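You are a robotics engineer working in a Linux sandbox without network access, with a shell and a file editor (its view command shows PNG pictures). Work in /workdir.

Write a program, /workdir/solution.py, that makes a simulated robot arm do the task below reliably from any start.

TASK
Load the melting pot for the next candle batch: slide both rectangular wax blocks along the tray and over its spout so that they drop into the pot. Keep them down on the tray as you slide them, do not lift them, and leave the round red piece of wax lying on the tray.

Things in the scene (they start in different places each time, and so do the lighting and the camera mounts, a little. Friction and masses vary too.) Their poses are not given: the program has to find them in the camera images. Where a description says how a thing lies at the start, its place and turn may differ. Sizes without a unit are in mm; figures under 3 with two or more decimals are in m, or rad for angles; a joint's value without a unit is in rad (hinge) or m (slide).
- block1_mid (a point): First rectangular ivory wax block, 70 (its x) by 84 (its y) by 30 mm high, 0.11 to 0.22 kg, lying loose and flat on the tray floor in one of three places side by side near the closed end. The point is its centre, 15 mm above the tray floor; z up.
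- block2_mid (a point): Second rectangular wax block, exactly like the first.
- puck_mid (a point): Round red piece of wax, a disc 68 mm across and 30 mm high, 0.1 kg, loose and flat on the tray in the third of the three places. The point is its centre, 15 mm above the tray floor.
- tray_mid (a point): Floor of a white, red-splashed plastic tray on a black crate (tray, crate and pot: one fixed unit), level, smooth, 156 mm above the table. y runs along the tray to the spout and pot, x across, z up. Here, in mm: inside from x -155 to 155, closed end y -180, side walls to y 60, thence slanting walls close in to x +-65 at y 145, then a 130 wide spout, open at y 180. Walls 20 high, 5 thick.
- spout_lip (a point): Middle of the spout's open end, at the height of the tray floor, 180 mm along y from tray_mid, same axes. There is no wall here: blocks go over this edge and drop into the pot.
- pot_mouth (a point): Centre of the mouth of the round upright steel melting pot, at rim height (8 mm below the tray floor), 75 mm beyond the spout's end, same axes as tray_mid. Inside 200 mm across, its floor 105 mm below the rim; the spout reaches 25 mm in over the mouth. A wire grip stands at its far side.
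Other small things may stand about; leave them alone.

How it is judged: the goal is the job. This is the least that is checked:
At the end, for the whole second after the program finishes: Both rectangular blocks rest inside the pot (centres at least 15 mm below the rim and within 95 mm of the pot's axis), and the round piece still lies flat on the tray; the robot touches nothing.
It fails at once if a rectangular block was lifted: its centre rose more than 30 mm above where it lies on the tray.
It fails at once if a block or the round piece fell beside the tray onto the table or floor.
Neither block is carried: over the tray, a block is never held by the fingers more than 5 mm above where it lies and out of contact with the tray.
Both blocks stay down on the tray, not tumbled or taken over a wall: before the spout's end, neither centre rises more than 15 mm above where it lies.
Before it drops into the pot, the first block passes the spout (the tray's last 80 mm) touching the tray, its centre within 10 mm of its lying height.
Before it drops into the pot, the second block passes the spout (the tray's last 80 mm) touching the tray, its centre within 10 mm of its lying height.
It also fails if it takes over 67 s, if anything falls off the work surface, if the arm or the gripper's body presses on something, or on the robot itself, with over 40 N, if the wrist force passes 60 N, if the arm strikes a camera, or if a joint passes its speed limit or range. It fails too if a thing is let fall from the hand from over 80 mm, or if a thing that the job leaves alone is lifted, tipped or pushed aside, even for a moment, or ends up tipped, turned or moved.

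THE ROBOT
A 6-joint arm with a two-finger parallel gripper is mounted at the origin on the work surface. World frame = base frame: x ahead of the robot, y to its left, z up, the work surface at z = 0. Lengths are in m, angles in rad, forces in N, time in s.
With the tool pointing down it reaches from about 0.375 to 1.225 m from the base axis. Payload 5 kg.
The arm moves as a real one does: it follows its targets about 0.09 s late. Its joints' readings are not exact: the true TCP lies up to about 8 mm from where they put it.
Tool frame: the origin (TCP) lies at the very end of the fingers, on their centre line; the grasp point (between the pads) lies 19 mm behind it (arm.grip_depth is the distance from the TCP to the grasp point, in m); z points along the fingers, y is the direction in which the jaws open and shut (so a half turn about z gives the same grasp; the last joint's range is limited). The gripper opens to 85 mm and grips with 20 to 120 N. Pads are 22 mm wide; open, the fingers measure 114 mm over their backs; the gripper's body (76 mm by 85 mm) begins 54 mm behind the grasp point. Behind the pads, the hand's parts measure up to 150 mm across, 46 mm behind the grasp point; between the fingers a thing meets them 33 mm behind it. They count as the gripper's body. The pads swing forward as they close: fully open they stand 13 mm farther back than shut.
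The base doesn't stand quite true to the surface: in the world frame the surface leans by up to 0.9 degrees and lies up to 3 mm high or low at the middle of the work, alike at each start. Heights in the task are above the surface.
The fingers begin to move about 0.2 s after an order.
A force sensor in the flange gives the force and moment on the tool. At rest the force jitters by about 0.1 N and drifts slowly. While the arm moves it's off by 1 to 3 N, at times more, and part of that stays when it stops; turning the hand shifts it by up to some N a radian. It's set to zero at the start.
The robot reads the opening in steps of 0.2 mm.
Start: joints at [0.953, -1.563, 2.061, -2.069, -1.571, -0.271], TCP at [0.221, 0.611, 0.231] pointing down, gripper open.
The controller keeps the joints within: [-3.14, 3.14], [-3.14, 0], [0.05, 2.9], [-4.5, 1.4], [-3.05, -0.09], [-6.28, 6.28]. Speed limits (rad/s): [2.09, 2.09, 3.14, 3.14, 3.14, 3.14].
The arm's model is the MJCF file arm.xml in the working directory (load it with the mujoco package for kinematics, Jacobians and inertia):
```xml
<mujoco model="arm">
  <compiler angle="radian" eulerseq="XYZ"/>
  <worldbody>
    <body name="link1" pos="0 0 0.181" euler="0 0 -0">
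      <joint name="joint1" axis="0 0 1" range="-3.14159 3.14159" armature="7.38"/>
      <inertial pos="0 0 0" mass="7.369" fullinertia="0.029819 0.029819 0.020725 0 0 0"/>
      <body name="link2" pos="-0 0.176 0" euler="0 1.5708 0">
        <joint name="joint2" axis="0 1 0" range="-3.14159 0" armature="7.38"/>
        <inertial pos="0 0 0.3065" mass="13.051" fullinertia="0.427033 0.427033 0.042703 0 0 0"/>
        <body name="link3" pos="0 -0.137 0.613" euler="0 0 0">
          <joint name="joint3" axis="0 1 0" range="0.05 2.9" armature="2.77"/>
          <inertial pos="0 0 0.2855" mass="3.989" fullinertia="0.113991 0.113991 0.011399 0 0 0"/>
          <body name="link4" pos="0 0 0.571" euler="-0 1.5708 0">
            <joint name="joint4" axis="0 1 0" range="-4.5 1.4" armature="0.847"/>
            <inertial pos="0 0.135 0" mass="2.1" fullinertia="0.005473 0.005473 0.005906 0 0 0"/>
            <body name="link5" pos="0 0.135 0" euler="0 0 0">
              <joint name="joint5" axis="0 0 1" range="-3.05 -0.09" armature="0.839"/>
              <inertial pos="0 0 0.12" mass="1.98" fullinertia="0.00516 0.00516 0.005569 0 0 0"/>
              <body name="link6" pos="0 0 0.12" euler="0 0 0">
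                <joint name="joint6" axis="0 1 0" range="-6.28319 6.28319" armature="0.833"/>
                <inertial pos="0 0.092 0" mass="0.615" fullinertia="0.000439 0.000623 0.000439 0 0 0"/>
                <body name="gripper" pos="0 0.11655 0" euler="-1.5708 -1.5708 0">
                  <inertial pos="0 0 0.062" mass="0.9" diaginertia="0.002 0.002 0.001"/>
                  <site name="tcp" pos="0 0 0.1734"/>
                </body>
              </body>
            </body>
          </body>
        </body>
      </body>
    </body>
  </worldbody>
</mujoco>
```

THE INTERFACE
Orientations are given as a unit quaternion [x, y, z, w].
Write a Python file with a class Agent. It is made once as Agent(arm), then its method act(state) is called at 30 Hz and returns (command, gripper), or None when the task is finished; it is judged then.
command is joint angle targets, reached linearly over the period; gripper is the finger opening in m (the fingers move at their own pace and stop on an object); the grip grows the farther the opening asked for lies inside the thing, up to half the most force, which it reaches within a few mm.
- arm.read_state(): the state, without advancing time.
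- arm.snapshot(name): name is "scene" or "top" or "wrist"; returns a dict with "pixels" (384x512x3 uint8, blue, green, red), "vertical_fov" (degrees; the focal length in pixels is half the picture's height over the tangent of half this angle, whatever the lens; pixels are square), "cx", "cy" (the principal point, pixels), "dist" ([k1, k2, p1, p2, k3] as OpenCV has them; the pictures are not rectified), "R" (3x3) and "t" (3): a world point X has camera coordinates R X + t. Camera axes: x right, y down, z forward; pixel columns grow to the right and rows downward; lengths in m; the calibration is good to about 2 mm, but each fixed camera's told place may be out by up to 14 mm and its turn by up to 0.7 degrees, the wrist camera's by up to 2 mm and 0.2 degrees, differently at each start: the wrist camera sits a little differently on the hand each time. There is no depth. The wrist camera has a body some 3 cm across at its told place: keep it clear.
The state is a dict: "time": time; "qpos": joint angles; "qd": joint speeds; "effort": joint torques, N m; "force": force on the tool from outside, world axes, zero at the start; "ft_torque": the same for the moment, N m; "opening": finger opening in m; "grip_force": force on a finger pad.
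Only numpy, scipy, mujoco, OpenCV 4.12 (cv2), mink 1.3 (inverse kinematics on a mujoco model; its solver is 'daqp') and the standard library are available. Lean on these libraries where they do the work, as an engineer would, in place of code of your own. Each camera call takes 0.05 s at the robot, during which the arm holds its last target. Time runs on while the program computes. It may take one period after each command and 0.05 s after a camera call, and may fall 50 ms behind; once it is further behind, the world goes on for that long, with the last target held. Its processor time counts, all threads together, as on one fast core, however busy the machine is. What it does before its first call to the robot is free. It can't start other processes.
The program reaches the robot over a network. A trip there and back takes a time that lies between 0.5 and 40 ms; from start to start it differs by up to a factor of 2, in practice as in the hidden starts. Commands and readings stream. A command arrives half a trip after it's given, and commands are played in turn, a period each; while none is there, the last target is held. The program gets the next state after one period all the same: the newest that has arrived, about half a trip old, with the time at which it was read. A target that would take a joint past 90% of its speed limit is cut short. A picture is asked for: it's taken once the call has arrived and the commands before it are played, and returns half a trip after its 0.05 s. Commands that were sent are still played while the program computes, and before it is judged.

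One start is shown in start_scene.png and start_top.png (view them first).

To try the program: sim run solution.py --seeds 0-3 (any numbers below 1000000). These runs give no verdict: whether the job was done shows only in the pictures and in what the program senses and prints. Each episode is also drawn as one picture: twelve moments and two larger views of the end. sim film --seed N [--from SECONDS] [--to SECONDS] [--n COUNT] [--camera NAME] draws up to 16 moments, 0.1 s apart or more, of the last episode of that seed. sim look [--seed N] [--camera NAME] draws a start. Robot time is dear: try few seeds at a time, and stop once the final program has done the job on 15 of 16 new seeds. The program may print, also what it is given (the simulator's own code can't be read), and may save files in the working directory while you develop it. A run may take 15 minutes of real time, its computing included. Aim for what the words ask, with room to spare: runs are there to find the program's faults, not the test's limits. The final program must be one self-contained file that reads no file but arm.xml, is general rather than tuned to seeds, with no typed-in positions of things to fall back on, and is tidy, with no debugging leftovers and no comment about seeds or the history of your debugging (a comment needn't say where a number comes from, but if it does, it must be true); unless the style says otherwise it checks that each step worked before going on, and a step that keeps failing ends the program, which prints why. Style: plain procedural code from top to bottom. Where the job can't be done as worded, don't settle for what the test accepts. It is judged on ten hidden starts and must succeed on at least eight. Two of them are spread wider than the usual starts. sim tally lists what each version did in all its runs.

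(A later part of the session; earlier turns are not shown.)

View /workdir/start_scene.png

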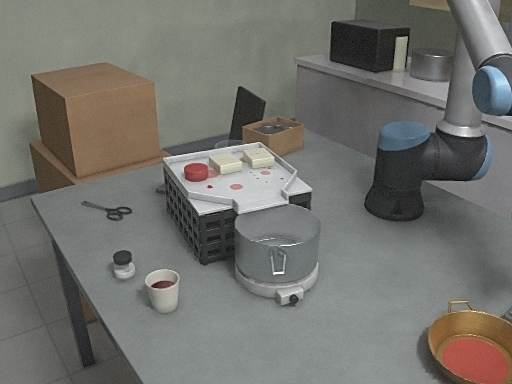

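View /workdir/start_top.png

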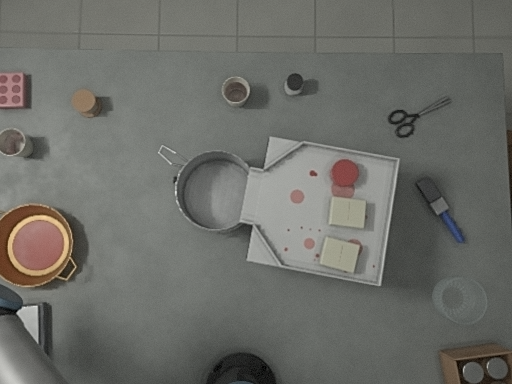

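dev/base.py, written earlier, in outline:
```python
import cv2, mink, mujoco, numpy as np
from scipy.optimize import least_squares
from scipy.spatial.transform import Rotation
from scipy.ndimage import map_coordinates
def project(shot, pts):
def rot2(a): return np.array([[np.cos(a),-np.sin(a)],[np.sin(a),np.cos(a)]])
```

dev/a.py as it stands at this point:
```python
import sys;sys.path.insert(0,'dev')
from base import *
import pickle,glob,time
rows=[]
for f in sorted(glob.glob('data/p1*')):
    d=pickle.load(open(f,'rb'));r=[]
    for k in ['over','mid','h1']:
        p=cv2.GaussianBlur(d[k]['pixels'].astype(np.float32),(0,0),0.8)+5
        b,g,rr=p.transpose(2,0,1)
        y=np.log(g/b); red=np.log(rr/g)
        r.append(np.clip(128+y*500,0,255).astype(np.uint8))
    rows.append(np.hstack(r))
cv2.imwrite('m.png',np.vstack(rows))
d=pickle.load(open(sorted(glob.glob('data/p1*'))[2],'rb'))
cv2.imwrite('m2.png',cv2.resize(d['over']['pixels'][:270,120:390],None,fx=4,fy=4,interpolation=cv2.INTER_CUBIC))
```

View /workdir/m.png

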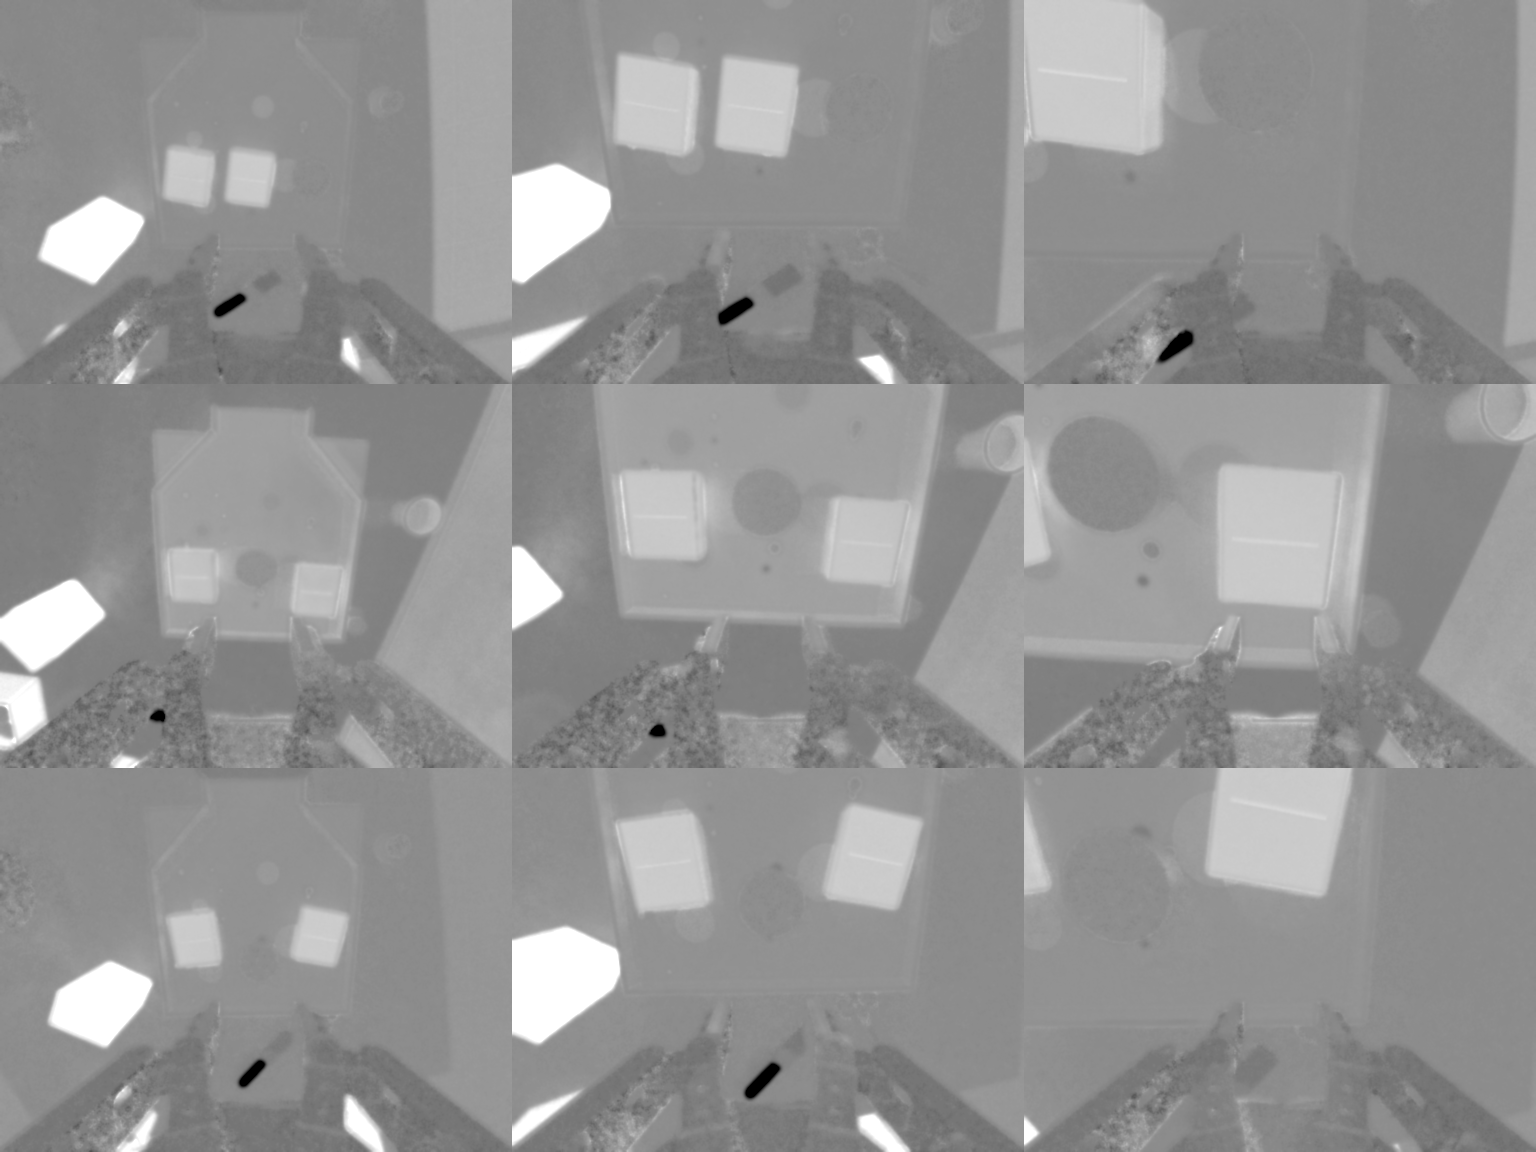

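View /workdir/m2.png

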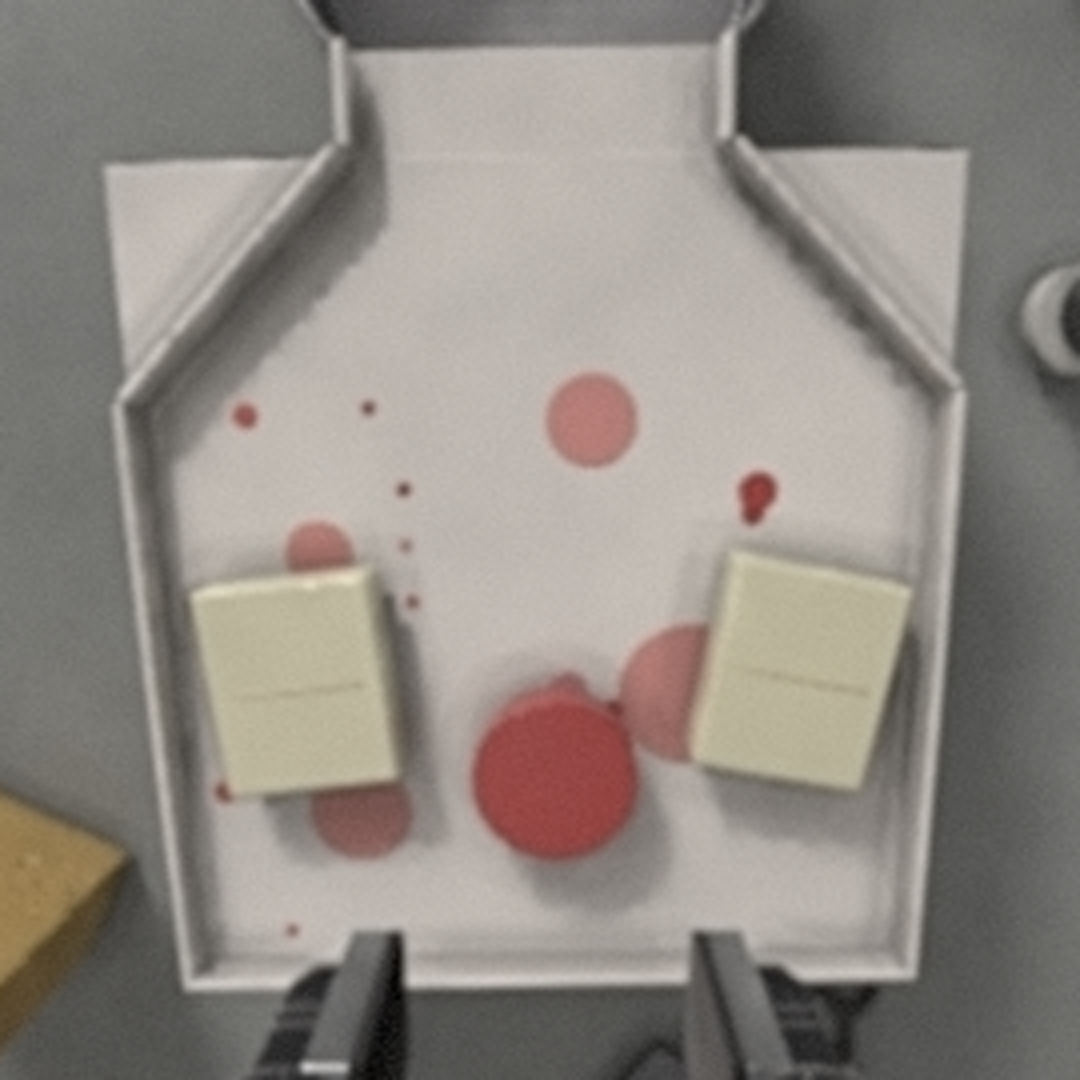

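```bash
cd /workdir; cat > dev/vis.py <<'E'
from base import *
def place(pose,pts): return Rotation.from_rotvec(pose[3:]).apply(pts)+pose[:3]
def tray_edges():
    right=[((0,-185,20),(160,-185,20)),((160,-185,20),(160,60,20)),((160,80,0),(160,145,0)),((160,145,0),(95,145,0)),((70,150,20),(70,178,20)),((60,180,0),(0,180,0))]
    left=[((-b[0],b[1],b[2]),(-a[0],a[1],a[2])) for a,b in right]
    return np.array(right+left)/1000
def samples(edges,step):
    P=[];D=[];I=[]
    for i,(a,b) in enumerate(edges):
        L=np.linalg.norm(b-a);n=max(2,int(L/step))
        for s in (np.arange(n)+.5)/n: P.append(a+s*(b-a));D.append((b-a)/L);I.append(i)
    return np.array(P),np.array(D),np.array(I)
def find_edges(shot,img,P,D,reach,minstep):
    uv=project(shot,P);t=project(shot,P+1e-3*D)-uv;t/=np.linalg.norm(t,axis=1,keepdims=True)
    n=np.c_[-t[:,1],t[:,0]]
    s=np.arange(-reach-1,reach+1.01,0.25)
    xy=uv[:,None]+s[None,:,None]*n[:,None]
    prof=map_coordinates(img,[xy[...,1],xy[...,0]],order=1,cval=np.nan)
    drop=prof[:,:-8]-prof[:,8:]
    ok=np.isfinite(drop).all(1);drop=np.nan_to_num(drop)
    k=drop.argmax(1);ok&=(drop.max(1)>minstep)
    return uv+s[4:-4][k][:,None]*n,n,ok
def fit_tray(shots,pose):
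    P,D,I=samples(tray_edges(),0.006)
    imgs=[cv2.GaussianBlur(s['pixels'].astype(np.float32).mean(2),(0,0),0.7) for s in shots]
    for reach in (22,10,4,2.5):
        R=Rotation.from_rotvec(pose[3:])
        F=[find_edges(s,im,place(pose,P),R.apply(D),reach,8) for s,im in zip(shots,imgs)]
        def res(p): return np.concatenate([((project(s,place(p,P))-uv)*n).sum(1)[ok] for s,(uv,n,ok) in zip(shots,F)])
        r=least_squares(res,pose,loss='soft_l1' if reach>5 else 'cauchy',f_scale=reach/6,x_scale=[1,1,1,5,5,5]);pose=r.x
    II=np.concatenate([I[f[2]] for f in F])
    return pose,r.fun,II
E
cat > dev/a.py <<'E'
import sys;sys.path.insert(0,'dev')
from vis import *
import pickle,glob,time
np.set_printoptions(precision=2,suppress=True,linewidth=200)
for f in sorted(glob.glob('data/p1*')):
    d=pickle.load(open(f,'rb'));x,y,a=d['tray'];p0=np.array([x,y,.156,0,0,a]);print(p0*1000)
    for ks in (['over'],['over','mid'],['mid','pot'],['over','mid','pot']):
        t=time.time();p,r,I=fit_tray([d[k] for k in ks],p0)
        print(ks,p*1000,len(r),(abs(r)<1).mean().round(2),np.array([np.median(r[I==i]) for i in range(12)]),round(time.time()-t,2))
E
python dev/a.py 2>&1 | grep -v -i warn
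```

```text
[ 580.   -145.    156.      0.      0.   -209.44]
['over'] [ 567.7  -147.1   159.44   -3.23   -5.81 -210.58] 192 0.97 [-0.02 -0.   -0.01 -0.02 -0.11 -0.02  0.02  0.01 -0.13  0.    0.1  -0.01] 0.03
['over', 'mid'] [ 567.71 -147.14  158.74   -2.53   -0.14 -211.27] 316 0.94 [ 0.02  0.07 -0.4  -0.27 -0.09 -0.12  0.    0.05 -0.16 -0.05 -0.18 -0.12] 0.03
['mid', 'pot'] [ 567.33 -146.94  157.19  -15.54   -1.16 -210.47] 206 0.63 [-0.05  0.05 -1.87 -2.19 -0.06 -1.75 -0.12  0.01 -3.1  -2.01 -2.03 -1.69] 0.05
['over', 'mid', 'pot'] [ 567.62 -146.99  158.81   -3.08   -0.21 -210.34] 399 0.8 [-0.04  0.12 -0.4  -1.48  0.35 -1.46 -0.21  0.12 -0.89 -1.53 -0.53 -1.34] 0.05
[565.   35.  156.    0.    0.  261.8]
['over'] [571.78  15.3  160.07  -4.6    3.87 221.02] 187 0.98 [-0.22  0.02 -0.03 -0.03  0.28 -0.04  0.04  0.12 -0.44 -0.22  0.4   0.11] 0.02
['over', 'mid'] [571.69  15.34 158.62  -3.68   6.79 220.37] 312 0.95 [-0.25 -0.01 -0.46 -0.12  0.14 -0.23 -0.06 -0.01 -0.63 -0.24  0.01  0.02] 0.03
['mid', 'pot'] [570.96  15.57 157.83 -10.23  -0.57 221.6 ] 198 0.86 [-0.08  0.05 -2.62  0.1  -1.62 -0.42 -0.2   0.13 -2.15 -0.16 -0.44 -0.18] 0.03
['over', 'mid', 'pot'] [571.53  15.81 158.25 -10.61   4.89 220.13] 387 0.88 [-0.27  0.01 -1.59 -0.03 -0.38 -0.32 -0.25  0.01 -1.61 -0.23 -0.39 -0.18] 0.05
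[ 560.  -170.   156.     0.     0.  -261.8]
['over'] [ 556.58 -171.6   160.16   -7.54    1.4  -245.47] 193 0.96 [-0.02  0.02 -0.09  0.02  0.2  -0.02 -0.02  0.03 -0.09 -0.21  0.18 -0.01] 0.02
['over', 'mid'] [ 556.5  -171.68  159.24   -5.4     0.83 -245.22] 316 0.97 [-0.25  0.01 -0.29 -0.09  0.06 -0.25 -0.23  0.01 -0.24 -0.28  0.04 -0.27] 0.03
['mid', 'pot'] [ 557.73 -170.84  157.56  -29.84   19.01 -250.91] 202 0.74 [-0.19  0.18 -2.61 -0.7  -0.02 -0.48 -0.19  0.48 -2.7  -0.44 -2.82 -0.22] 0.04
['over', 'mid', 'pot'] [ 556.62 -171.67  159.54   -3.19    1.36 -245.65] 392 0.84 [-0.21  0.02 -0.53 -1.35  0.15 -1.45 -0.23  0.01 -0.69 -1.58  0.2  -1.58] 0.05
```

```bash
cd /workdir; sed -i "s/imgs=\[cv2.GaussianBlur(s\['pixels'\].astype(np.float32).mean(2),(0,0),0.7) for s in shots\]/imgs=[cv2.GaussianBlur(255*((s['pixels'].astype(np.float32)\/255)**2.2).mean(2),(0,0),0.7)[:(232 if s['state']['opening']<0.01 else 260)] for s in shots]/" dev/vis.py; sed -i "s/\['over'\],/['over'],['mid'],['pot'],/" dev/a.py; python dev/a.py 2>&1 | grep -v -i -e warn -e "ret =" -e "return"
```

```text
[ 580.   -145.    156.      0.      0.   -209.44]
['over'] [ 567.8  -146.89  158.38   -3.25   -2.25 -210.34] 190 0.97 [ 0.19 -0.05 -0.06  0.22  0.12 -0.03  0.21 -0.01 -0.09 -0.    0.12 -0.02] 0.03
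['mid'] [ 566.98 -147.18  156.94  -11.55   -4.36 -209.49] 124 1.0 [ 0.02  0.01   nan   nan   nan   nan -0.01  0.01   nan   nan   nan   nan] 0.02
['pot'] [ 567.98 -143.98  150.95   39.82  -20.07 -205.23] 54 0.94 [  nan   nan -0.14  0.01  0.13  0.     nan   nan -2.99 -0.15  0.05  0.  ] 0.03
['over', 'mid'] [ 567.68 -147.11  157.95   -4.09   -1.25 -211.7 ] 314 0.97 [-0.11  0.05 -0.17 -0.24  0.12 -0.47 -0.04  0.02 -0.25 -0.02  0.18 -0.24] 0.03
['mid', 'pot'] [ 567.69 -146.45  155.75  -30.5     4.1  -212.11] 175 0.9 [-0.04  0.2  -2.63 -0.13 -0.   -0.19 -0.22  0.15   nan -0.22 -2.76  0.05] 0.04
['over', 'mid', 'pot'] [ 567.82 -145.97  156.81  -20.43    2.93 -208.94] 368 0.9 [-0.71  0.01 -1.32  0.01 -0.24 -0.36 -0.17  0.11 -0.66 -0.58 -1.21 -0.4 ] 0.06
[565.   35.  156.    0.    0.  261.8]
['over'] [572.05  15.21 159.37  -3.69   6.72 221.83] 172 1.0 [-0.07  0.03  0.01 -0.    0.26 -0.    0.04  0.05 -0.5   0.02  0.24  0.  ] 0.02
['mid'] [583.55  -2.6  156.01 179.8  173.25 122.02] 118 0.79 [ 0.08  0.05 -0.69   nan   nan   nan  0.   -0.02   nan   nan   nan   nan] 0.03
['pot'] [ 560.     51.96  261.12 -678.27 -138.45  213.34] 39 0.85 [  nan   nan   nan   nan  0.57  0.08   nan   nan  0.03 -0.06  0.88 -0.02] 0.04
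['over', 'mid'] [571.82  15.33 158.01  -4.58   5.99 220.51] 301 0.99 [-0.16 -0.01 -0.42 -0.18  0.06 -0.27 -0.22  0.02 -0.75 -0.   -0.01 -0.13] 0.04
['mid', 'pot'] [571.24  15.3  157.18  -9.16   0.16 221.98] 163 0.97 [-0.09 -0.02   nan   nan -1.59 -0.24  0.01  0.04 -2.64  0.17 -0.42 -0.24] 0.04
['over', 'mid', 'pot'] [571.68  15.59 157.66  -9.16   5.47 220.76] 339 0.97 [-0.32 -0.01 -0.78 -0.06 -0.25 -0.27 -0.2   0.04 -0.78 -0.02 -0.3  -0.22] 0.05
[ 560.  -170.   156.     0.     0.  -261.8]
['over'] [ 556.63 -171.61  159.56   -4.72    4.5  -244.92] 189 0.98 [ 0.25  0.02 -0.44  0.01  0.16  0.04 -0.01 -0.    0.16  0.02  0.03  0.04] 0.02
['mid'] [ 556.31 -171.46  157.93  -11.17    1.26 -244.05] 123 1.0 [-0.    0.01   nan   nan   nan   nan  0.04 -0.01   nan   nan   nan   nan] 0.02
['pot'] [ 558.7  -169.21  154.89   18.73  -20.69 -236.2 ] 55 0.95 [  nan   nan -0.11 -0.07  0.03  0.1    nan   nan -3.32 -0.03  0.2   0.  ] 0.04
['over', 'mid'] [ 556.59 -171.48  158.68   -6.09    3.07 -245.11] 313 0.98 [-0.01  0.01 -0.48 -0.    0.03 -0.24  0.    0.01 -0.12 -0.1  -0.02 -0.11] 0.04
['mid', 'pot'] [ 555.91 -170.58  157.03  -26.85   -4.81 -241.16] 178 0.89 [-0.19  0.33 -2.74 -0.27 -2.98 -0.28 -0.21  0.12 -2.71 -0.13 -0.06 -0.3 ] 0.04
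['over', 'mid', 'pot'] [ 556.83 -170.58  157.98  -21.33    6.63 -245.5 ] 368 0.92 [-0.19  0.02 -1.23 -0.03 -0.5  -0.4  -0.21  0.07 -0.84 -0.15 -0.75 -0.26] 0.06
```

```bash
cd /workdir; cat > dev/drop.py <<'E'
import mujoco,numpy as np,sys
from multiprocessing import Pool
def model(mu,mup,m,sol,cone):
    w=''.join(f'<geom type="box" size=".002 .014 .0525" pos="{.102*np.cos(a)} {.075+.102*np.sin(a)} -.0605" euler="0 0 {a}" friction="{mup}"/>' for a in np.arange(24)*np.pi/12)
    b=''.join(f'<body pos="{i} -.06 .015"><freejoint/><geom type="box" size=".035 .042 .015" mass="{m}" friction=".05"/></body>' for i in (0,1))
    return mujoco.MjModel.from_xml_string(f'''<mujoco><compiler angle="radian"/><option timestep="0.002" cone="{cone}" impratio="10" integrator="implicitfast"/><default><geom solref="{sol} 1"/></default><worldbody>
<geom type="box" size="1.2 .1 .002" pos="0 -.1 -.002" friction="{mu}"/><geom type="box" size=".2 .2 .02" pos="0 .075 -.133" friction="{mup}"/>{w}{b}
<body pos="0 0 .033" gravcomp="1"><joint type="slide" axis="1 0 0" name="x"/><joint type="slide" axis="0 1 0" name="y"/><geom type="box" size=".0035 .011 .02" pos=".0235 0 0" mass="1" friction=".9"/><geom type="box" size=".0035 .011 .02" pos="-.0235 0 0" mass="1" friction=".9"/></body>
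</worldbody><actuator><position joint="x" kp="20000" kv="300"/><position joint="y" kp="20000" kv="300"/></actuator></mujoco>''')
def run(a):
    v,x1,x2,seed=a;r=np.random.default_rng(seed)
    M=model(r.uniform(.15,.6),r.uniform(.25,.8),r.uniform(.11,.22),r.choice([.004,.01,.02]),r.choice(['elliptic','pyramidal']));D=mujoco.MjData(M);out=[]
    for k,x in enumerate((x1,x2)):
        x+=r.normal()*.003
        D.qpos[7*k:7*k+7]=[x,-.06,.015,1,0,0,0];D.qvel[:]=0;D.qpos[14:]=D.ctrl[:]=[x,-.1135]
        y=-.1135;s=0;end=-.053+.025
        for i in range(int((.09/v+1.3)/.002)):
            s=min(v,s+.004,np.sqrt(2*2*max(end-y,0)));y+=s*.002;D.ctrl[1]=y;mujoco.mj_step(M,D)
        out+=[D.qpos[7*k+1],D.qpos[7*k+2]+.113]
    return out
if __name__=='__main__':
  with Pool(4) as p:
    for x1,x2 in ((0,0),(.015,-.015)):
      for v in (.02,.04,.07,.1,.15,.2,.25,.3,.4):
        o=np.array(p.map(run,[(v,x1,x2,s) for s in range(80)]))*1000
        print(x1,v,'first y %.0f standing %.2f  leaning %.2f| second z med %.0f max %.0f fail %.2f'%(np.median(o[:,0]),(o[:,1]>39).mean(),((o[:,1]>18)&(o[:,1]<=39)).mean(),np.median(o[:,3]),o[:,3].max(),(o[:,3]>88).mean()))
E
time python dev/drop.py
```

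```text
0 0.02 first y 74 standing 0.01  leaning 0.00| second z med 66 max 72 fail 0.00
0 0.04 first y 75 standing 0.20  leaning 0.00| second z med 45 max 72 fail 0.00
0 0.07 first y 41 standing 0.53  leaning 0.00| second z med 29 max 72 fail 0.00
0 0.1 first y 38 standing 0.75  leaning 0.00| second z med 15 max 65 fail 0.00
0 0.15 first y 41 standing 0.70  leaning 0.00| second z med 15 max 62 fail 0.00
0 0.2 first y 45 standing 0.75  leaning 0.00| second z med 15 max 72 fail 0.00
0 0.25 first y 47 standing 0.66  leaning 0.00| second z med 15 max 72 fail 0.00
0 0.3 first y 48 standing 0.76  leaning 0.00| second z med 15 max 72 fail 0.00
0 0.4 first y 51 standing 0.66  leaning 0.00| second z med 15 max 55 fail 0.00
0.015 0.02 first y 73 standing 0.01  leaning 0.00| second z med 42 max 72 fail 0.00
0.015 0.04 first y 76 standing 0.21  leaning 0.00| second z med 42 max 115 fail 0.01
0.015 0.07 first y 45 standing 0.53  leaning 0.00| second z med 31 max 113 fail 0.01
0.015 0.1 first y 39 standing 0.74  leaning 0.00| second z med 15 max 69 fail 0.00
0.015 0.15 first y 41 standing 0.70  leaning 0.00| second z med 15 max 63 fail 0.00
0.015 0.2 first y 45 standing 0.75  leaning 0.00| second z med 15 max 72 fail 0.00
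0.015 0.25 first y 47 standing 0.66  leaning 0.00| second z med 15 max 61 fail 0.00
0.015 0.3 first y 48 standing 0.76  leaning 0.00| second z med 15 max 58 fail 0.00
0.015 0.4 first y 51 standing 0.66  leaning 0.00| second z med 15 max 55 fail 0.00

real	0m15.041s
user	0m56.603s
sys	0m0.176s
```

```bash
cd /workdir; cat > solution.py <<'E'
"""Slide two wax blocks along a tray and over its spout into the melting pot.

The top camera finds the tray roughly; the wrist camera then measures the tray,
the blocks and the round piece. Each block is pushed from behind with the
half-open fingers, never gripped, along a path that clears the walls and the
other pieces. The push goes in legs, with a look at the block after each.

Frames: `tray` is (x, y, z, rotation vector) of tray_mid in the world. A piece's
pose is (x, y, turn) in the tray frame, with turn 0 when it faces the spout.
A hand pose is (x, y, z, yaw) in the world, with the fingers pointing down.
"""
import cv2
import mink
import mujoco
import numpy as np
from scipy.interpolate import CubicSpline
from scipy.ndimage import distance_transform_edt, map_coordinates
from scipy.optimize import least_squares
from scipy.spatial.transform import Rotation

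cv2.setNumThreads(1)


def rectangle(half_width, back, front):
    return np.array([[-half_width, back], [half_width, back],
                     [half_width, front], [-half_width, front]])


def circle(radius):
    angles = np.linspace(0, 2 * np.pi, 24, endpoint=False)
    return radius * np.c_[np.cos(angles), np.sin(angles)]


def both_sides(right_half):
    """A counter-clockwise polygon in m, from its right half in mm."""
    half = np.array(right_half) / 1000
    return np.vstack([half, half[::-1] * [-1, 1]])


# The tray and the pot, in the tray frame.
TRAY_HEIGHT = 0.156
LIP_Y = 0.180
POT_Y, POT_RADIUS, RIM_Z = 0.255, 0.100, -0.008
TRAY_OUTLINE = both_sides([(160, -185), (160, 145), (70, 145), (70, 180)])
BETWEEN_WALLS = both_sides([(155, -180), (155, 60), (65, 145), (65, 290)])
TRAY_EDGES = np.array([  # the outline seen from above, counter-clockwise
    [(-160, -185, 20), (160, -185, 20)], [(160, -185, 20), (160, 60, 20)],
    [(160, 80, 0), (160, 145, 0)], [(160, 145, 0), (95, 145, 0)],
    [(70, 150, 20), (70, 178, 20)], [(60, 180, 0), (-60, 180, 0)],
    [(-70, 178, 20), (-70, 150, 20)], [(-95, 145, 0), (-160, 145, 0)],
    [(-160, 145, 0), (-160, 80, 0)], [(-160, 60, 20), (-160, -185, 20)]]) / 1000

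# The pieces.
PIECE_HEIGHT = 0.030
HALF_WIDTH, HALF_LENGTH = 0.035, 0.042
BLOCK = rectangle(HALF_WIDTH, -HALF_LENGTH, HALF_LENGTH)
DISC = circle(0.034)

# Pushing.
OPENING = 0.040                       # one finger near each end of the back face
HALF_PAD = 0.011
SEAT = HALF_LENGTH + HALF_PAD         # from the block's centre back to the TCP
FINGERS = rectangle(OPENING / 2 + 0.012, -HALF_PAD, HALF_PAD)
PUSH_Z, HOVER_Z = 0.010, 0.055        # TCP heights above the tray floor
STANDOFF = 0.010                      # gap to the block while the fingers come down
CLEARANCE = 0.018                     # room sought between a block and other things
FRICTION_RADIUS = 0.050               # floor friction's moment over its force
LEG = 0.085                           # longest push between two looks
SPOUT_Y = 0.115                       # the last, straight push begins here
TRAVEL_SPEED, NEAR_SPEED, PUSH_SPEED = 0.25, 0.05, 0.055
TIP_SPEED = 0.015                     # a block that tips slowly tends to land flat
LANDING_FORCE, JAM_FORCE = 6.0, 12.0
TRIES = 3
PERIOD = 1 / 30


class Failure(Exception):
    """A step that keeps failing."""


# ---------------------------------------------------------------- geometry

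def laid(points, pose):
    """Plane points moved to a pose (x, y, turn)."""
    c, s = np.cos(pose[2]), np.sin(pose[2])
    return np.asarray(points) @ np.array([[c, s], [-s, c]]) + pose[:2]


def at_height(points, z):
    return np.concatenate([points, np.full(points.shape[:-1] + (1,), z)], axis=-1)


def to_world(tray, points):
    return points @ Rotation.from_rotvec(tray[3:]).as_matrix().T + tray[:3]


def sides(polygon):
    return np.stack([polygon, np.roll(polygon, -1, axis=0)], axis=1)


def points_along(edges, step):
    """Evenly spaced points on the edges, and the edge's direction at each."""
    points, directions = [], []
    for a, b in edges:
        length = np.linalg.norm(b - a)
        count = max(2, round(length / step))
        points.append(a + np.outer((np.arange(count) + 0.5) / count, b - a))
        directions.append(np.tile((b - a) / length, (count, 1)))
    return np.vstack(points), np.vstack(directions)


def filled(polygon, shape):
    """Mask of a polygon given in cells."""
    corners = np.round(polygon * 16).astype(np.int32)
    return cv2.fillPoly(np.zeros(shape, np.uint8), [corners], 1, shift=4)


def hand_pose(tray, x, y, z, turn=0.0):
    """Hand pose at a tray point, with the wrist camera on the spout's side."""
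    return np.append(to_world(tray, np.array([x, y, z])), tray[5] + turn + np.pi / 2)


def behind(tray, block, z=PUSH_Z, gap=0.0):
    """Hand pose with both fingers square to the block's back face."""
    return hand_pose(tray, *laid([0, -SEAT - gap], block), z, block[2])


# ---------------------------------------------------------------- vision

def project(shot, points):
    focal = shot["pixels"].shape[0] / 2 / np.tan(np.radians(shot["vertical_fov"]) / 2)
    lens = np.array([[focal, 0, shot["cx"]], [0, focal, shot["cy"]], [0, 0, 1]])
    local = points.reshape(-1, 3) @ shot["R"].T + shot["t"]
    pixels, _ = cv2.projectPoints(local, np.zeros(3), np.zeros(3), lens, shot["dist"])
    return pixels.reshape(points.shape[:-1] + (2,))


def log_colours(shot):
    return np.log(cv2.GaussianBlur(shot["pixels"].astype(np.float32), (0, 0), 0.8) + 20)


def brightness(shot):
    linear = (shot["pixels"].astype(np.float32) / 255) ** 2.2
    return cv2.GaussianBlur(linear.mean(axis=2), (0, 0), 0.7)


def ivory(shot):
    colours = log_colours(shot)
    return colours[..., 1] - colours[..., 0]


def redness(shot):
    colours = log_colours(shot)
    return colours[..., 2] - colours[..., 1]


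def sampled(shot, image, points):
    """The image's values where the world points appear."""
    pixels = project(shot, points)
    return map_coordinates(image, [pixels[..., 1], pixels[..., 0]], order=1, mode="nearest")


def search(shot, image, frame, outline, z, window, turns, cell):
    """Pose of the outline, on the frame's plane z, where its inside most exceeds its outside.

    The window (x0, x1, y0, y1) bounds its centre. Returns the pose and that contrast.
    """
    band = 4
    pad = int(np.linalg.norm(outline, axis=1).max() / cell) + band + 1
    xs = np.arange(window[0] - pad * cell, window[1] + pad * cell, cell)
    ys = np.arange(window[2] - pad * cell, window[3] + pad * cell, cell)
    plan = sampled(shot, image, to_world(frame, at_height(np.dstack(np.meshgrid(xs, ys)), z)))
    brush = cv2.getStructuringElement(cv2.MORPH_ELLIPSE, (2 * band + 1, 2 * band + 1))
    best, contrast = None, -np.inf
    for turn in turns:
        mask = filled(laid(outline / cell, (pad, pad, turn)), (2 * pad + 1, 2 * pad + 1))
        inside, outside = mask - cv2.erode(mask, brush), cv2.dilate(mask, brush) - mask
        template = (inside / inside.sum() - outside / outside.sum()).astype(np.float32)
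        _, peak, _, (i, j) = cv2.minMaxLoc(cv2.matchTemplate(plan, template, cv2.TM_CCORR))
        if peak > contrast:
            best, contrast = np.array([xs[i + pad], ys[j + pad], turn]), peak
    return best, contrast


def edge_errors(shot, image, points, directions, reach, least_drop):
    """Find the steepest outward drop in the image within `reach` pixels of each outline point.

    Returns a function that gives the pixel distances of moved points from those edges.
    """
    pixels = project(shot, points)
    along = project(shot, points + 0.001 * directions) - pixels
    outward = np.c_[-along[:, 1], along[:, 0]] / np.linalg.norm(along, axis=1, keepdims=True)
    offsets = np.arange(-reach - 1, reach + 1.1, 0.25)
    lines = pixels[:, None] + offsets[:, None] * outward[:, None]
    profiles = map_coordinates(image, [lines[..., 1], lines[..., 0]], order=1, cval=np.nan)
    drops = np.nan_to_num(profiles[:, :-8] - profiles[:, 8:])
    found = drops.max(axis=1) > least_drop
    edges = pixels + offsets[4:-4][drops.argmax(axis=1), None] * outward
    return lambda moved: ((project(shot, moved) - edges) * outward).sum(axis=1)[found]


def fit_tray(shots, tray):
    """Fit the tray's outline to wrist pictures. Returns None if it doesn't match them."""
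    points, directions = points_along(TRAY_EDGES, 0.006)
    images = [brightness(shot) for shot in shots]
    for reach in (24, 16, 8, 4, 2.5):
        turned = Rotation.from_rotvec(tray[3:]).apply(directions)
        views = [edge_errors(shot, image, to_world(tray, points), turned, reach, 0.03)
                 for shot, image in zip(shots, images)]

        def errors(pose):
            stay_level = 10 * reach * pose[3:5]
            return np.concatenate([view(to_world(pose, points)) for view in views] + [stay_level])

        fit = least_squares(errors, tray, loss="soft_l1", f_scale=reach / 8, max_nfev=15)
        tray = fit.x
    matched = np.sum(np.abs(fit.fun) < 1.5) > 0.5 * len(points) * len(shots)
    level = abs(tray[2] - TRAY_HEIGHT) < 0.02 and np.linalg.norm(tray[3:5]) < 0.04
    return tray if matched and level else None


def fit_piece(shot, image, tray, outline, pose):
    """Fit a piece's silhouette to a picture. Returns None if it doesn't match."""
    points, directions = points_along(sides(outline), 0.004)
    camera = Rotation.from_rotvec(tray[3:]).inv().apply(-shot["R"].T @ shot["t"] - tray[:3])
    for reach in (10, 5, 3):
        along = laid(directions, (0, 0, pose[2]))
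        outward = np.c_[along[:, 1], -along[:, 0]]
        side_seen = ((camera[:2] - laid(points, pose)) * outward).sum(axis=1) > 0
        heights = np.where(side_seen, 0.0, PIECE_HEIGHT)

        def silhouette(p):
            return to_world(tray, np.c_[laid(points, p), heights])

        turned = Rotation.from_rotvec(tray[3:]).apply(at_height(along, 0))
        view = edge_errors(shot, image, silhouette(pose), turned, reach, 0.015)
        fit = least_squares(lambda p: np.append(view(silhouette(p)), p - pose), pose,
                            loss="soft_l1", f_scale=0.5, max_nfev=15)
        pose = fit.x
    return pose if np.sum(np.abs(fit.fun) < 2.5) > 0.5 * len(points) else None


def find_block(shot, tray, window, turn=0.0):
    image = ivory(shot)
    turns = turn + np.radians(np.arange(-36, 37, 4))
    pose, contrast = search(shot, image, tray, BLOCK, PIECE_HEIGHT, window, turns, 0.0025)
    return fit_piece(shot, image, tray, BLOCK, pose) if contrast > 0.025 else None


def find_disc(shot, tray, window):
    image = redness(shot)
    pose, contrast = search(shot, image, tray, DISC, PIECE_HEIGHT, window, [0.0], 0.002)
    return fit_piece(shot, image, tray, DISC, pose) if contrast > 0.1 else None


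def find_pieces(shot, tray):
    """Look through the tray's three lanes. Returns (blocks, disc), or None."""
    lanes = [(x - 0.03, x + 0.03, -0.145, 0.02) for x in (-0.1, 0.0, 0.1)]
    found = [find_block(shot, tray, lane) for lane in lanes]
    blocks = [block for block in found if block is not None]
    if len(blocks) != 2:
        return None
    disc = find_disc(shot, tray, next(lane for lane, b in zip(lanes, found) if b is None))
    return None if disc is None else (blocks, disc)


def ivory_area(shot, tray, outline, z):
    """Area of a level polygon in the tray frame that looks ivory in the picture."""
    cell = 0.002
    corner = outline.min(axis=0)
    columns, rows = np.ceil(np.ptp(outline, axis=0) / cell).astype(int)
    cells = np.argwhere(filled((outline - corner) / cell, (rows, columns)))[:, ::-1]
    image = ivory(shot)
    floor, _ = points_along(sides(rectangle(0.05, 0.120, 0.135)), 0.004)
    white = np.median(sampled(shot, image, to_world(tray, at_height(floor, 0))))
    values = sampled(shot, image, to_world(tray, at_height(corner + cell * cells, z)))
    return np.sum(values > white + 0.05) * cell ** 2


# ---------------------------------------------------------------- planning

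def room_map(others):
    """Signed distance to the walls and the other pieces, as a function of tray points."""
    cell, corner, shape = 0.001, np.array([-0.2, -0.22]), (480, 400)
    free = filled((BETWEEN_WALLS - corner) / cell, shape) > 0
    for polygon in others:
        free &= filled((polygon - corner) / cell, shape) == 0
    distance = cell * (distance_transform_edt(free) - distance_transform_edt(~free))
    distance = cv2.GaussianBlur(distance, (0, 0), 1.5)

    def room(points):
        cells = (points - corner) / cell
        return map_coordinates(distance, [cells[..., 1], cells[..., 0]], order=1, mode="nearest")

    return room


def plan_push(block, room):
    """Block poses from here into the spout that keep clear and keep both fingers pushing."""
    count = max(3, round((SPOUT_Y - block[1]) / 0.015))
    ys = np.linspace(block[1], SPOUT_Y, count + 1)
    rim, _ = points_along(sides(rectangle(HALF_WIDTH, -SEAT - HALF_PAD, HALF_LENGTH)), 0.010)
    rim = np.vstack([rim, BLOCK])

    def path(free):
        return np.c_[np.r_[block[0], free[:count]], ys, np.r_[block[2], free[count:]]]

    def costs(free):
        poses = path(free)
        dx, dy, dturn = np.diff(poses, axis=0).T
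        turns = poses[:-1, 2] + dturn / 2
        slant = np.arctan2(dx, dy) + turns
        # Where on the back face the push must act; it has to stay between the fingers.
        lever = FRICTION_RADIUS ** 2 * dturn / np.hypot(dx, dy) - HALF_LENGTH * np.tan(slant)
        outlines = np.array([laid(rim, pose) for pose in poses[1:]])
        crowding = np.maximum(0, 1 - room(outlines) / CLEARANCE).ravel()
        return np.concatenate([lever / 0.02, 2 * (lever / 0.02) ** 3, slant / 0.4,
                               np.diff(dturn) / 0.05, 3 * crowding ** 2,
                               [poses[-1, 0] / 0.002, poses[-1, 2] / 0.06]])

    guess = np.r_[np.linspace(block[0], 0, count + 1)[1:], np.linspace(block[2], 0, count + 1)[1:]]
    scale = np.r_[np.full(count, 0.01), np.full(count, 0.1)]
    return path(least_squares(costs, guess, x_scale=scale, ftol=1e-3, max_nfev=25).x)


def landing_gap(block, room):
    """Gap behind the block that leaves the fingers most room on the way down, and that room."""
    rim = np.vstack([FINGERS, points_along(sides(FINGERS), 0.005)[0]])
    gaps = np.linspace(0.001, STANDOFF, 19)
    spare = [min(gap, room(laid(rim - [0, SEAT + gap], block)).min()) for gap in gaps]
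    return gaps[np.argmax(spare)], max(spare)


# ---------------------------------------------------------------- motion
# These steps are generators that yield one joint target per period. `robot` holds the
# arm, the newest state, and the kinematic model standing at the last target.

def target_pose(robot):
    frame = robot["model"].get_transform_frame_to_world("tcp", "site")
    axes = frame.rotation().as_matrix()
    return np.append(frame.translation(), np.arctan2(axes[1, 0], axes[0, 0]))


def joints_for(robot, pose):
    turn = mink.SO3.from_z_radians(pose[3]) @ mink.SO3.from_x_radians(np.pi)
    robot["task"].set_target(mink.SE3.from_rotation_and_translation(turn, pose[:3]))
    for _ in range(2):
        step = mink.solve_ik(robot["model"], [robot["task"]], 1.0, "daqp", damping=1e-6)
        robot["model"].integrate_inplace(step, 1.0)
    return robot["model"].q


def move(robot, poses, speed, force_limit=JAM_FORCE):
    """Move smoothly through hand poses. Stops and returns False if the hand meets a force."""
    poses = np.vstack([target_pose(robot), poses])
    poses[:, 3] = np.unwrap(poses[:, 3])
    steps = np.linalg.norm(np.diff(poses, axis=0) * [1, 1, 1, 0.12], axis=1)
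    distances = np.r_[0, np.cumsum(steps + 1e-6)]
    curve = CubicSpline(distances, poses, bc_type="natural")
    ramp = round((0.15 + 1.5 * speed) / PERIOD)
    cruise = int(distances[-1] / speed / PERIOD) + 1
    progress = np.cumsum(np.convolve(np.ones(cruise), np.hanning(ramp + 2)[1:-1]))
    unloaded = robot["state"]["force"]
    for distance in distances[-1] * progress / progress[-1]:
        yield joints_for(robot, curve(distance))
        if np.linalg.norm(robot["state"]["force"] - unloaded) > force_limit:
            return False
    return True


def travel(robot, pose, speed=TRAVEL_SPEED):
    if not (yield from move(robot, [pose], speed, force_limit=20.0)):
        raise Failure("the hand met something in what should be free space")


def rise(robot, z):
    pose = target_pose(robot)
    pose[2] = max(pose[2], z)
    yield from move(robot, [pose], 0.6 * TRAVEL_SPEED, force_limit=np.inf)


def settle(robot, seconds=0.25):
    for _ in range(round(seconds / PERIOD)):
        yield robot["model"].q


def look(robot):
    yield from settle(robot)
    return robot["arm"].snapshot("wrist")


# ---------------------------------------------------------------- the job

def survey(robot):
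    """Find the tray, the two blocks and the round piece."""
    for attempt in range(TRIES):
        shot = robot["arm"].snapshot("top")
        (x, y, turn), _ = search(shot, log_colours(shot).max(axis=2), np.zeros(6), TRAY_OUTLINE,
                                 TRAY_HEIGHT + 0.01, (0.3, 0.95, -0.5, 0.5),
                                 np.radians(np.arange(-180, 180, 3)), 0.006)
        tray = np.array([x, y, TRAY_HEIGHT, 0, 0, turn])
        yield from rise(robot, TRAY_HEIGHT + 0.22)
        yield from travel(robot, hand_pose(tray, 0, -0.015, 0.32 + 0.02 * attempt))
        whole = yield from look(robot)
        tray = fit_tray([whole], tray)
        if tray is not None:
            yield from travel(robot, hand_pose(tray, 0, -0.125, 0.16 + 0.03 * attempt))
            close = yield from look(robot)
            tray = fit_tray([whole, close], tray)
        pieces = None if tray is None else find_pieces(close, tray)
        if pieces is not None:
            return tray, *pieces
        if tray is None:
            yield from travel(robot, robot["home"] + [0, 0, 0.2, 0])
    raise Failure("the tray with two blocks and a round piece was not found")


def measure_block(robot, tray, expected):
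    """Measure a block that lies near the expected pose, from higher up if need be."""
    window = (expected[0] - 0.03, expected[0] + 0.03, expected[1] - 0.04, expected[1] + 0.03)
    for attempt in range(TRIES):
        if attempt:
            yield from rise(robot, tray[2] + 0.07 * attempt)
        block = find_block((yield from look(robot)), tray, window, expected[2])
        if block is not None:
            return block
    raise Failure("lost sight of the block")


def get_behind(robot, tray, block, room):
    """Bring the fingers down behind the block. Returns the block's pose."""
    for _ in range(TRIES):
        yield from rise(robot, tray[2] + HOVER_Z)
        yield from travel(robot, behind(tray, block, HOVER_Z, gap=-0.015))
        block = yield from measure_block(robot, tray, block)
        gap, spare = landing_gap(block, room)
        if spare < 0.001:
            continue
        yield from travel(robot, behind(tray, block, HOVER_Z - 0.01, gap), 2 * NEAR_SPEED)
        yield from settle(robot, 0.15)
        if (yield from move(robot, [behind(tray, block, PUSH_Z, gap)], NEAR_SPEED, LANDING_FORCE)):
            return block
    raise Failure("the fingers find no room behind the block")


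def seated(robot, tray, block):
    """Whether the fingers are down and square behind the block."""
    error = target_pose(robot) - behind(tray, block)
    return np.linalg.norm(error[:3]) < 0.007 and np.cos(error[3]) > np.cos(0.08)


def push_to_spout(robot, tray, block, room):
    """Push the block, leg by leg, until it is lined up in the spout. Returns its pose."""
    block = yield from get_behind(robot, tray, block, room)
    setbacks = 0
    while block[1] < SPOUT_Y - 0.015:
        path = plan_push(block, room)
        legs = np.ceil((SPOUT_Y - block[1]) / LEG)
        leg = path[:1 + round((len(path) - 1) / legs)]
        print(f"pushing from {describe(block)} to {describe(leg[-1])}")
        yield from move(robot, [behind(tray, block)], NEAR_SPEED)
        free = yield from move(robot, [behind(tray, pose) for pose in leg[1:]], PUSH_SPEED)
        if not free:
            yield from back_off(robot)
        block = yield from measure_block(robot, tray, ahead_of_hand(robot, tray))
        if not (free and seated(robot, tray, block)):
            setbacks += 1
            if setbacks > TRIES:
                raise Failure("the block keeps jamming or slipping off the fingers")
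            print(f"the block jammed or slipped at {describe(block)}; starting afresh behind it")
            yield from back_off(robot)
            block = yield from get_behind(robot, tray, block, room)
    if np.abs(laid(BLOCK, block)[:, 0]).max() > 0.075:
        raise Failure(f"the block is not lined up with the spout, at {describe(block)}")
    return block


def ahead_of_hand(robot, tray):
    """Pose that a block seated against the fingers would have."""
    pose = target_pose(robot)
    x, y, _ = Rotation.from_rotvec(tray[3:]).inv().apply(pose[:3] - tray[:3])
    turn = (pose[3] - tray[5] + np.pi / 2) % (2 * np.pi) - np.pi
    return np.append(laid([0, SEAT], (x, y, turn)), turn)


def back_off(robot, distance=0.004):
    """Take the fingers off the block, so that rising doesn't drag it up."""
    pose = target_pose(robot)
    pose[:2] -= distance * np.array([np.cos(pose[3]), np.sin(pose[3])])
    yield from move(robot, [pose], NEAR_SPEED, force_limit=np.inf)


def tip_into_pot(robot, tray, block):
    """Push the block over the lip, and see that it has left the spout and lies in the pot."""
    brink = np.array([block[0] / 2, LIP_Y - 0.012, block[2] / 2])
    for attempt in range(TRIES):
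        beyond = brink + [0, 0.034 + 0.015 * attempt, 0]
        if attempt:
            yield from travel(robot, behind(tray, brink, HOVER_Z, gap=0.02))
            yield from move(robot, [behind(tray, brink, gap=0.02)], NEAR_SPEED, LANDING_FORCE)
        if (yield from move(robot, [behind(tray, brink)], PUSH_SPEED)):
            yield from move(robot, [behind(tray, beyond)], TIP_SPEED)
        yield from back_off(robot)
        yield from rise(robot, tray[2] + HOVER_Z)
        yield from travel(robot, hand_pose(tray, 0, LIP_Y - 0.03, 0.13))
        shot = yield from look(robot)
        on_spout = ivory_area(shot, tray, rectangle(0.045, LIP_Y - 0.035, LIP_Y - 0.005), 0)
        in_pot = ivory_area(shot, tray, circle(0.7 * POT_RADIUS) + [0, POT_Y], RIM_Z)
        print(f"wax seen: {on_spout * 1e4:.0f} cm2 on the spout, {in_pot * 1e4:.0f} cm2 in the pot")
        if on_spout < 4e-4 and in_pot > 4e-4:
            return
    raise Failure("the block was not seen to drop into the pot")


def describe(pose):
    return f"({pose[0] * 1000:.0f}, {pose[1] * 1000:.0f}) mm, {np.degrees(pose[2]):.0f} deg"


def job(robot):
    try:
        tray, blocks, disc = yield from survey(robot)
        blocks.sort(key=lambda pose: abs(pose[0]))  # a middle block goes first and makes room
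        while blocks:
            block = blocks.pop(0)
            room = room_map([laid(DISC, disc)] + [laid(BLOCK, other) for other in blocks])
            block = yield from push_to_spout(robot, tray, block, room)
            yield from tip_into_pot(robot, tray, block)

        yield from travel(robot, hand_pose(tray, 0, -0.125, 0.16))
        left = find_disc((yield from look(robot)), tray,
                         (disc[0] - 0.03, disc[0] + 0.03, disc[1] - 0.03, disc[1] + 0.03))
        if left is None:
            raise Failure("the round piece is no longer seen in its place")
        print(f"Done: both blocks dropped; the round piece is seen "
              f"{np.linalg.norm(left[:2] - disc[:2]) * 1000:.1f} mm from where it was.")
    except Failure as failure:
        print(f"Stopped: {failure}.")
        yield from rise(robot, TRAY_HEIGHT + 0.12)


class Agent:
    def __init__(self, arm):
        model = mink.Configuration(mujoco.MjModel.from_xml_path("arm.xml"))
        task = mink.FrameTask("tcp", "site", position_cost=1.0, orientation_cost=0.5)
        self.robot = {"arm": arm, "model": model, "task": task, "state": arm.read_state()}
        model.update(self.robot["state"]["qpos"])
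        self.robot["home"] = target_pose(self.robot)
        self.steps = job(self.robot)

    def act(self, state):
        self.robot["state"] = state
        joints = next(self.steps, None)
        return None if joints is None else (joints, OPENING)
E
cat > dev/t1.py <<'E'
import sys;sys.path.insert(0,'.')
from solution import *
import pickle,glob,time
np.set_printoptions(precision=1,suppress=True,linewidth=200)
out=[]
def draw(tray,blocks,disc,paths):
    im=np.full((900,700,3),255,np.uint8)
    def P(p,c): cv2.polylines(im,[np.round(np.c_[350+p[:,0]*2000,500-p[:,1]*2000]).astype(np.int32)],True,c,1,cv2.LINE_AA)
    P(BETWEEN_WALLS,(0,0,0));P(laid(DISC,disc),(0,0,255))
    for pa,c in zip(paths,[(255,0,0),(0,150,0)]):
        for p in pa: P(laid(BLOCK,p),c)
        P(laid(FINGERS-[0,SEAT],pa[0]),(0,0,0))
    return cv2.resize(im,None,fx=.7,fy=.7,interpolation=cv2.INTER_AREA)
def stats(p,room):
    dx,dy,dt=np.diff(p,axis=0).T;sl=np.arctan2(dx,dy)+p[:-1,2]+dt/2
    lev=.05**2*dt/np.hypot(dx,dy)-.042*np.tan(sl)
    rim=np.vstack([BLOCK,points_along(sides(BLOCK),.003)[0]])
    return 'lever %.1f slant %.0f room'%(abs(lev).max()*1000,np.degrees(abs(sl).max())),np.array([room(laid(rim,q)).min() for q in p])*1000
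if __name__=='__main__':
  for f in sorted(glob.glob('data/p1*')):
    d=pickle.load(open(f,'rb'));t=time.time();shot=d['top']
    (x,y,a),c=search(shot, log_colours(shot).max(axis=2), np.zeros(6), TRAY_OUTLINE,TRAY_HEIGHT + 0.01, (0.3, 0.95, -0.5, 0.5),np.radians(np.arange(-180, 180, 3)), 0.006)
    print(x,y,a,c,time.time()-t);t=time.time()
    tray=fit_tray([d['over']],np.array([x,y,.156,0,0,a]));tray=fit_tray([d['over'],d['mid']],tray);print(tray*1000,time.time()-t);t=time.time()
    blocks,disc=find_pieces(d['mid'],tray);print([describe(b) for b in blocks+[disc]],time.time()-t)
    b2,d2=find_pieces(d['over'],tray);print([describe(b) for b in b2+[d2]])
    for k in ('h1','h2'):
        for b in blocks:
            r=find_block(d[k],tray,(b[0]-.03,b[0]+.03,b[1]-.03,b[1]+.03)); print(k,None if r is None else (r-b)*1000)
    print('areas',ivory_area(d['pot'], tray, rectangle(0.045, LIP_Y - 0.035, LIP_Y - 0.005), 0),ivory_area(d['pot'], tray, circle(0.7 * POT_RADIUS) + [0, POT_Y], RIM_Z))
    blocks.sort(key=lambda p:abs(p[0]));paths=[]
    for i,b in enumerate(blocks):
        t=time.time();room=room_map([laid(DISC,disc)]+[laid(BLOCK,o) for o in blocks[i+1:]]);p=plan_push(b,room);paths.append(p)
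        print(round(time.time()-t,2),landing_gap(b,room),describe(p[-1]),*stats(p,room))
    out.append(draw(tray,blocks,disc,paths))
  cv2.imwrite('m.png',np.hstack(out))
E
python dev/t1.py
```

View /workdir/m.png

```text
0.5759999999999998 -0.13999999999999946 -0.20943951023931956 0.43930768966674805 0.12050414085388184
[ 567.6 -147.1  158.    -3.1   -0.4 -211.5] 0.07109308242797852
['(-99, -59) mm, -10 deg', '(-0, -61) mm, -7 deg', '(99, -61) mm, -59 deg'] 0.07623791694641113
['(-99, -58) mm, -10 deg', '(0, -61) mm, -7 deg', '(98, -62) mm, -60 deg']
h1 None
h1 [ -1.2   2.2 -30.7]
h2 [ 0.1  0.3 13.9]
h2 [ -0.3   0.  -20.3]
areas 0.0 0.0
0.02 (np.float64(0.01), np.float64(0.01)) (0, 115) mm, 0 deg lever 3.9 slant 2 room [25.4 25.1 25.2 25.5 26.  26.6 28.2 35.2 45.7 43.  34.6 30.8 31. ]
0.03 (np.float64(0.01), np.float64(0.01)) (-0, 115) mm, -1 deg lever 11.6 slant 20 room [14.5 15.9 17.8 20.9 26.  33.6 41.5 38.4 35.  31.  29.1 30.  30.3]
0.5639999999999998 0.0400000000000007 0.2617993877991494 0.36354589462280273 0.1080789566040039
[571.8  15.3 158.   -4.8   5.8 220.9] 0.08046793937683105
['(-105, -71) mm, 1 deg', '(115, -89) mm, -0 deg', '(-4, -55) mm, 14 deg'] 0.07620382308959961
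['(-105, -73) mm, 1 deg', '(117, -91) mm, -1 deg', '(-3, -57) mm, -22 deg']
h1 None
h1 [-15.1   1.3 -26.8]
h2 [  1.1  -0.5 -15.6]
h2 None
areas 0.0 0.0
0.04 (np.float64(0.01), np.float64(0.01)) (-1, 115) mm, -2 deg lever 14.5 slant 27 room [15.4 14.8 14.3 14.9 16.3 19.3 25.3 28.  26.1 24.2 23.6 27.6 30.2]
0.05 (np.float64(0.01), np.float64(0.00907826626316302)) (1, 115) mm, 2 deg lever 17.5 slant 30 room [ 5.4 11.3 13.7 14.2 14.5 15.1 16.4 19.  24.5 24.5 23.1 21.9 22.6 27.3 30.2]
0.5639999999999998 -0.16999999999999948 -0.2617993877991494 0.38477006554603577 0.10566949844360352
[ 556.6 -171.4  158.6   -7.3    4.1 -245.3] 0.06940650939941406
['(-97, -51) mm, 7 deg', '(101, -49) mm, -10 deg', '(4, -90) mm, -38 deg'] 0.07493281364440918
['(-97, -53) mm, 6 deg', '(101, -50) mm, -11 deg', '(5, -90) mm, -16 deg']
h1 None
h1 [ -0.2   1.4 -23.7]
h2 [  0.6   0.9 -23. ]
h2 None
areas 0.0 0.0
0.03 (np.float64(0.01), np.float64(0.01)) (-1, 115) mm, -2 deg lever 15.3 slant 34 room [19.1 19.7 15.  14.2 15.6 19.2 20.6 19.1 18.7 19.2 25.3 30.2]
0.03 (np.float64(0.01), np.float64(0.01)) (1, 115) mm, 3 deg lever 18.0 slant 38 room [12.9 14.7 13.  12.7 13.7 15.6 14.3 13.2 14.  15.4 23.3 30.3]
```

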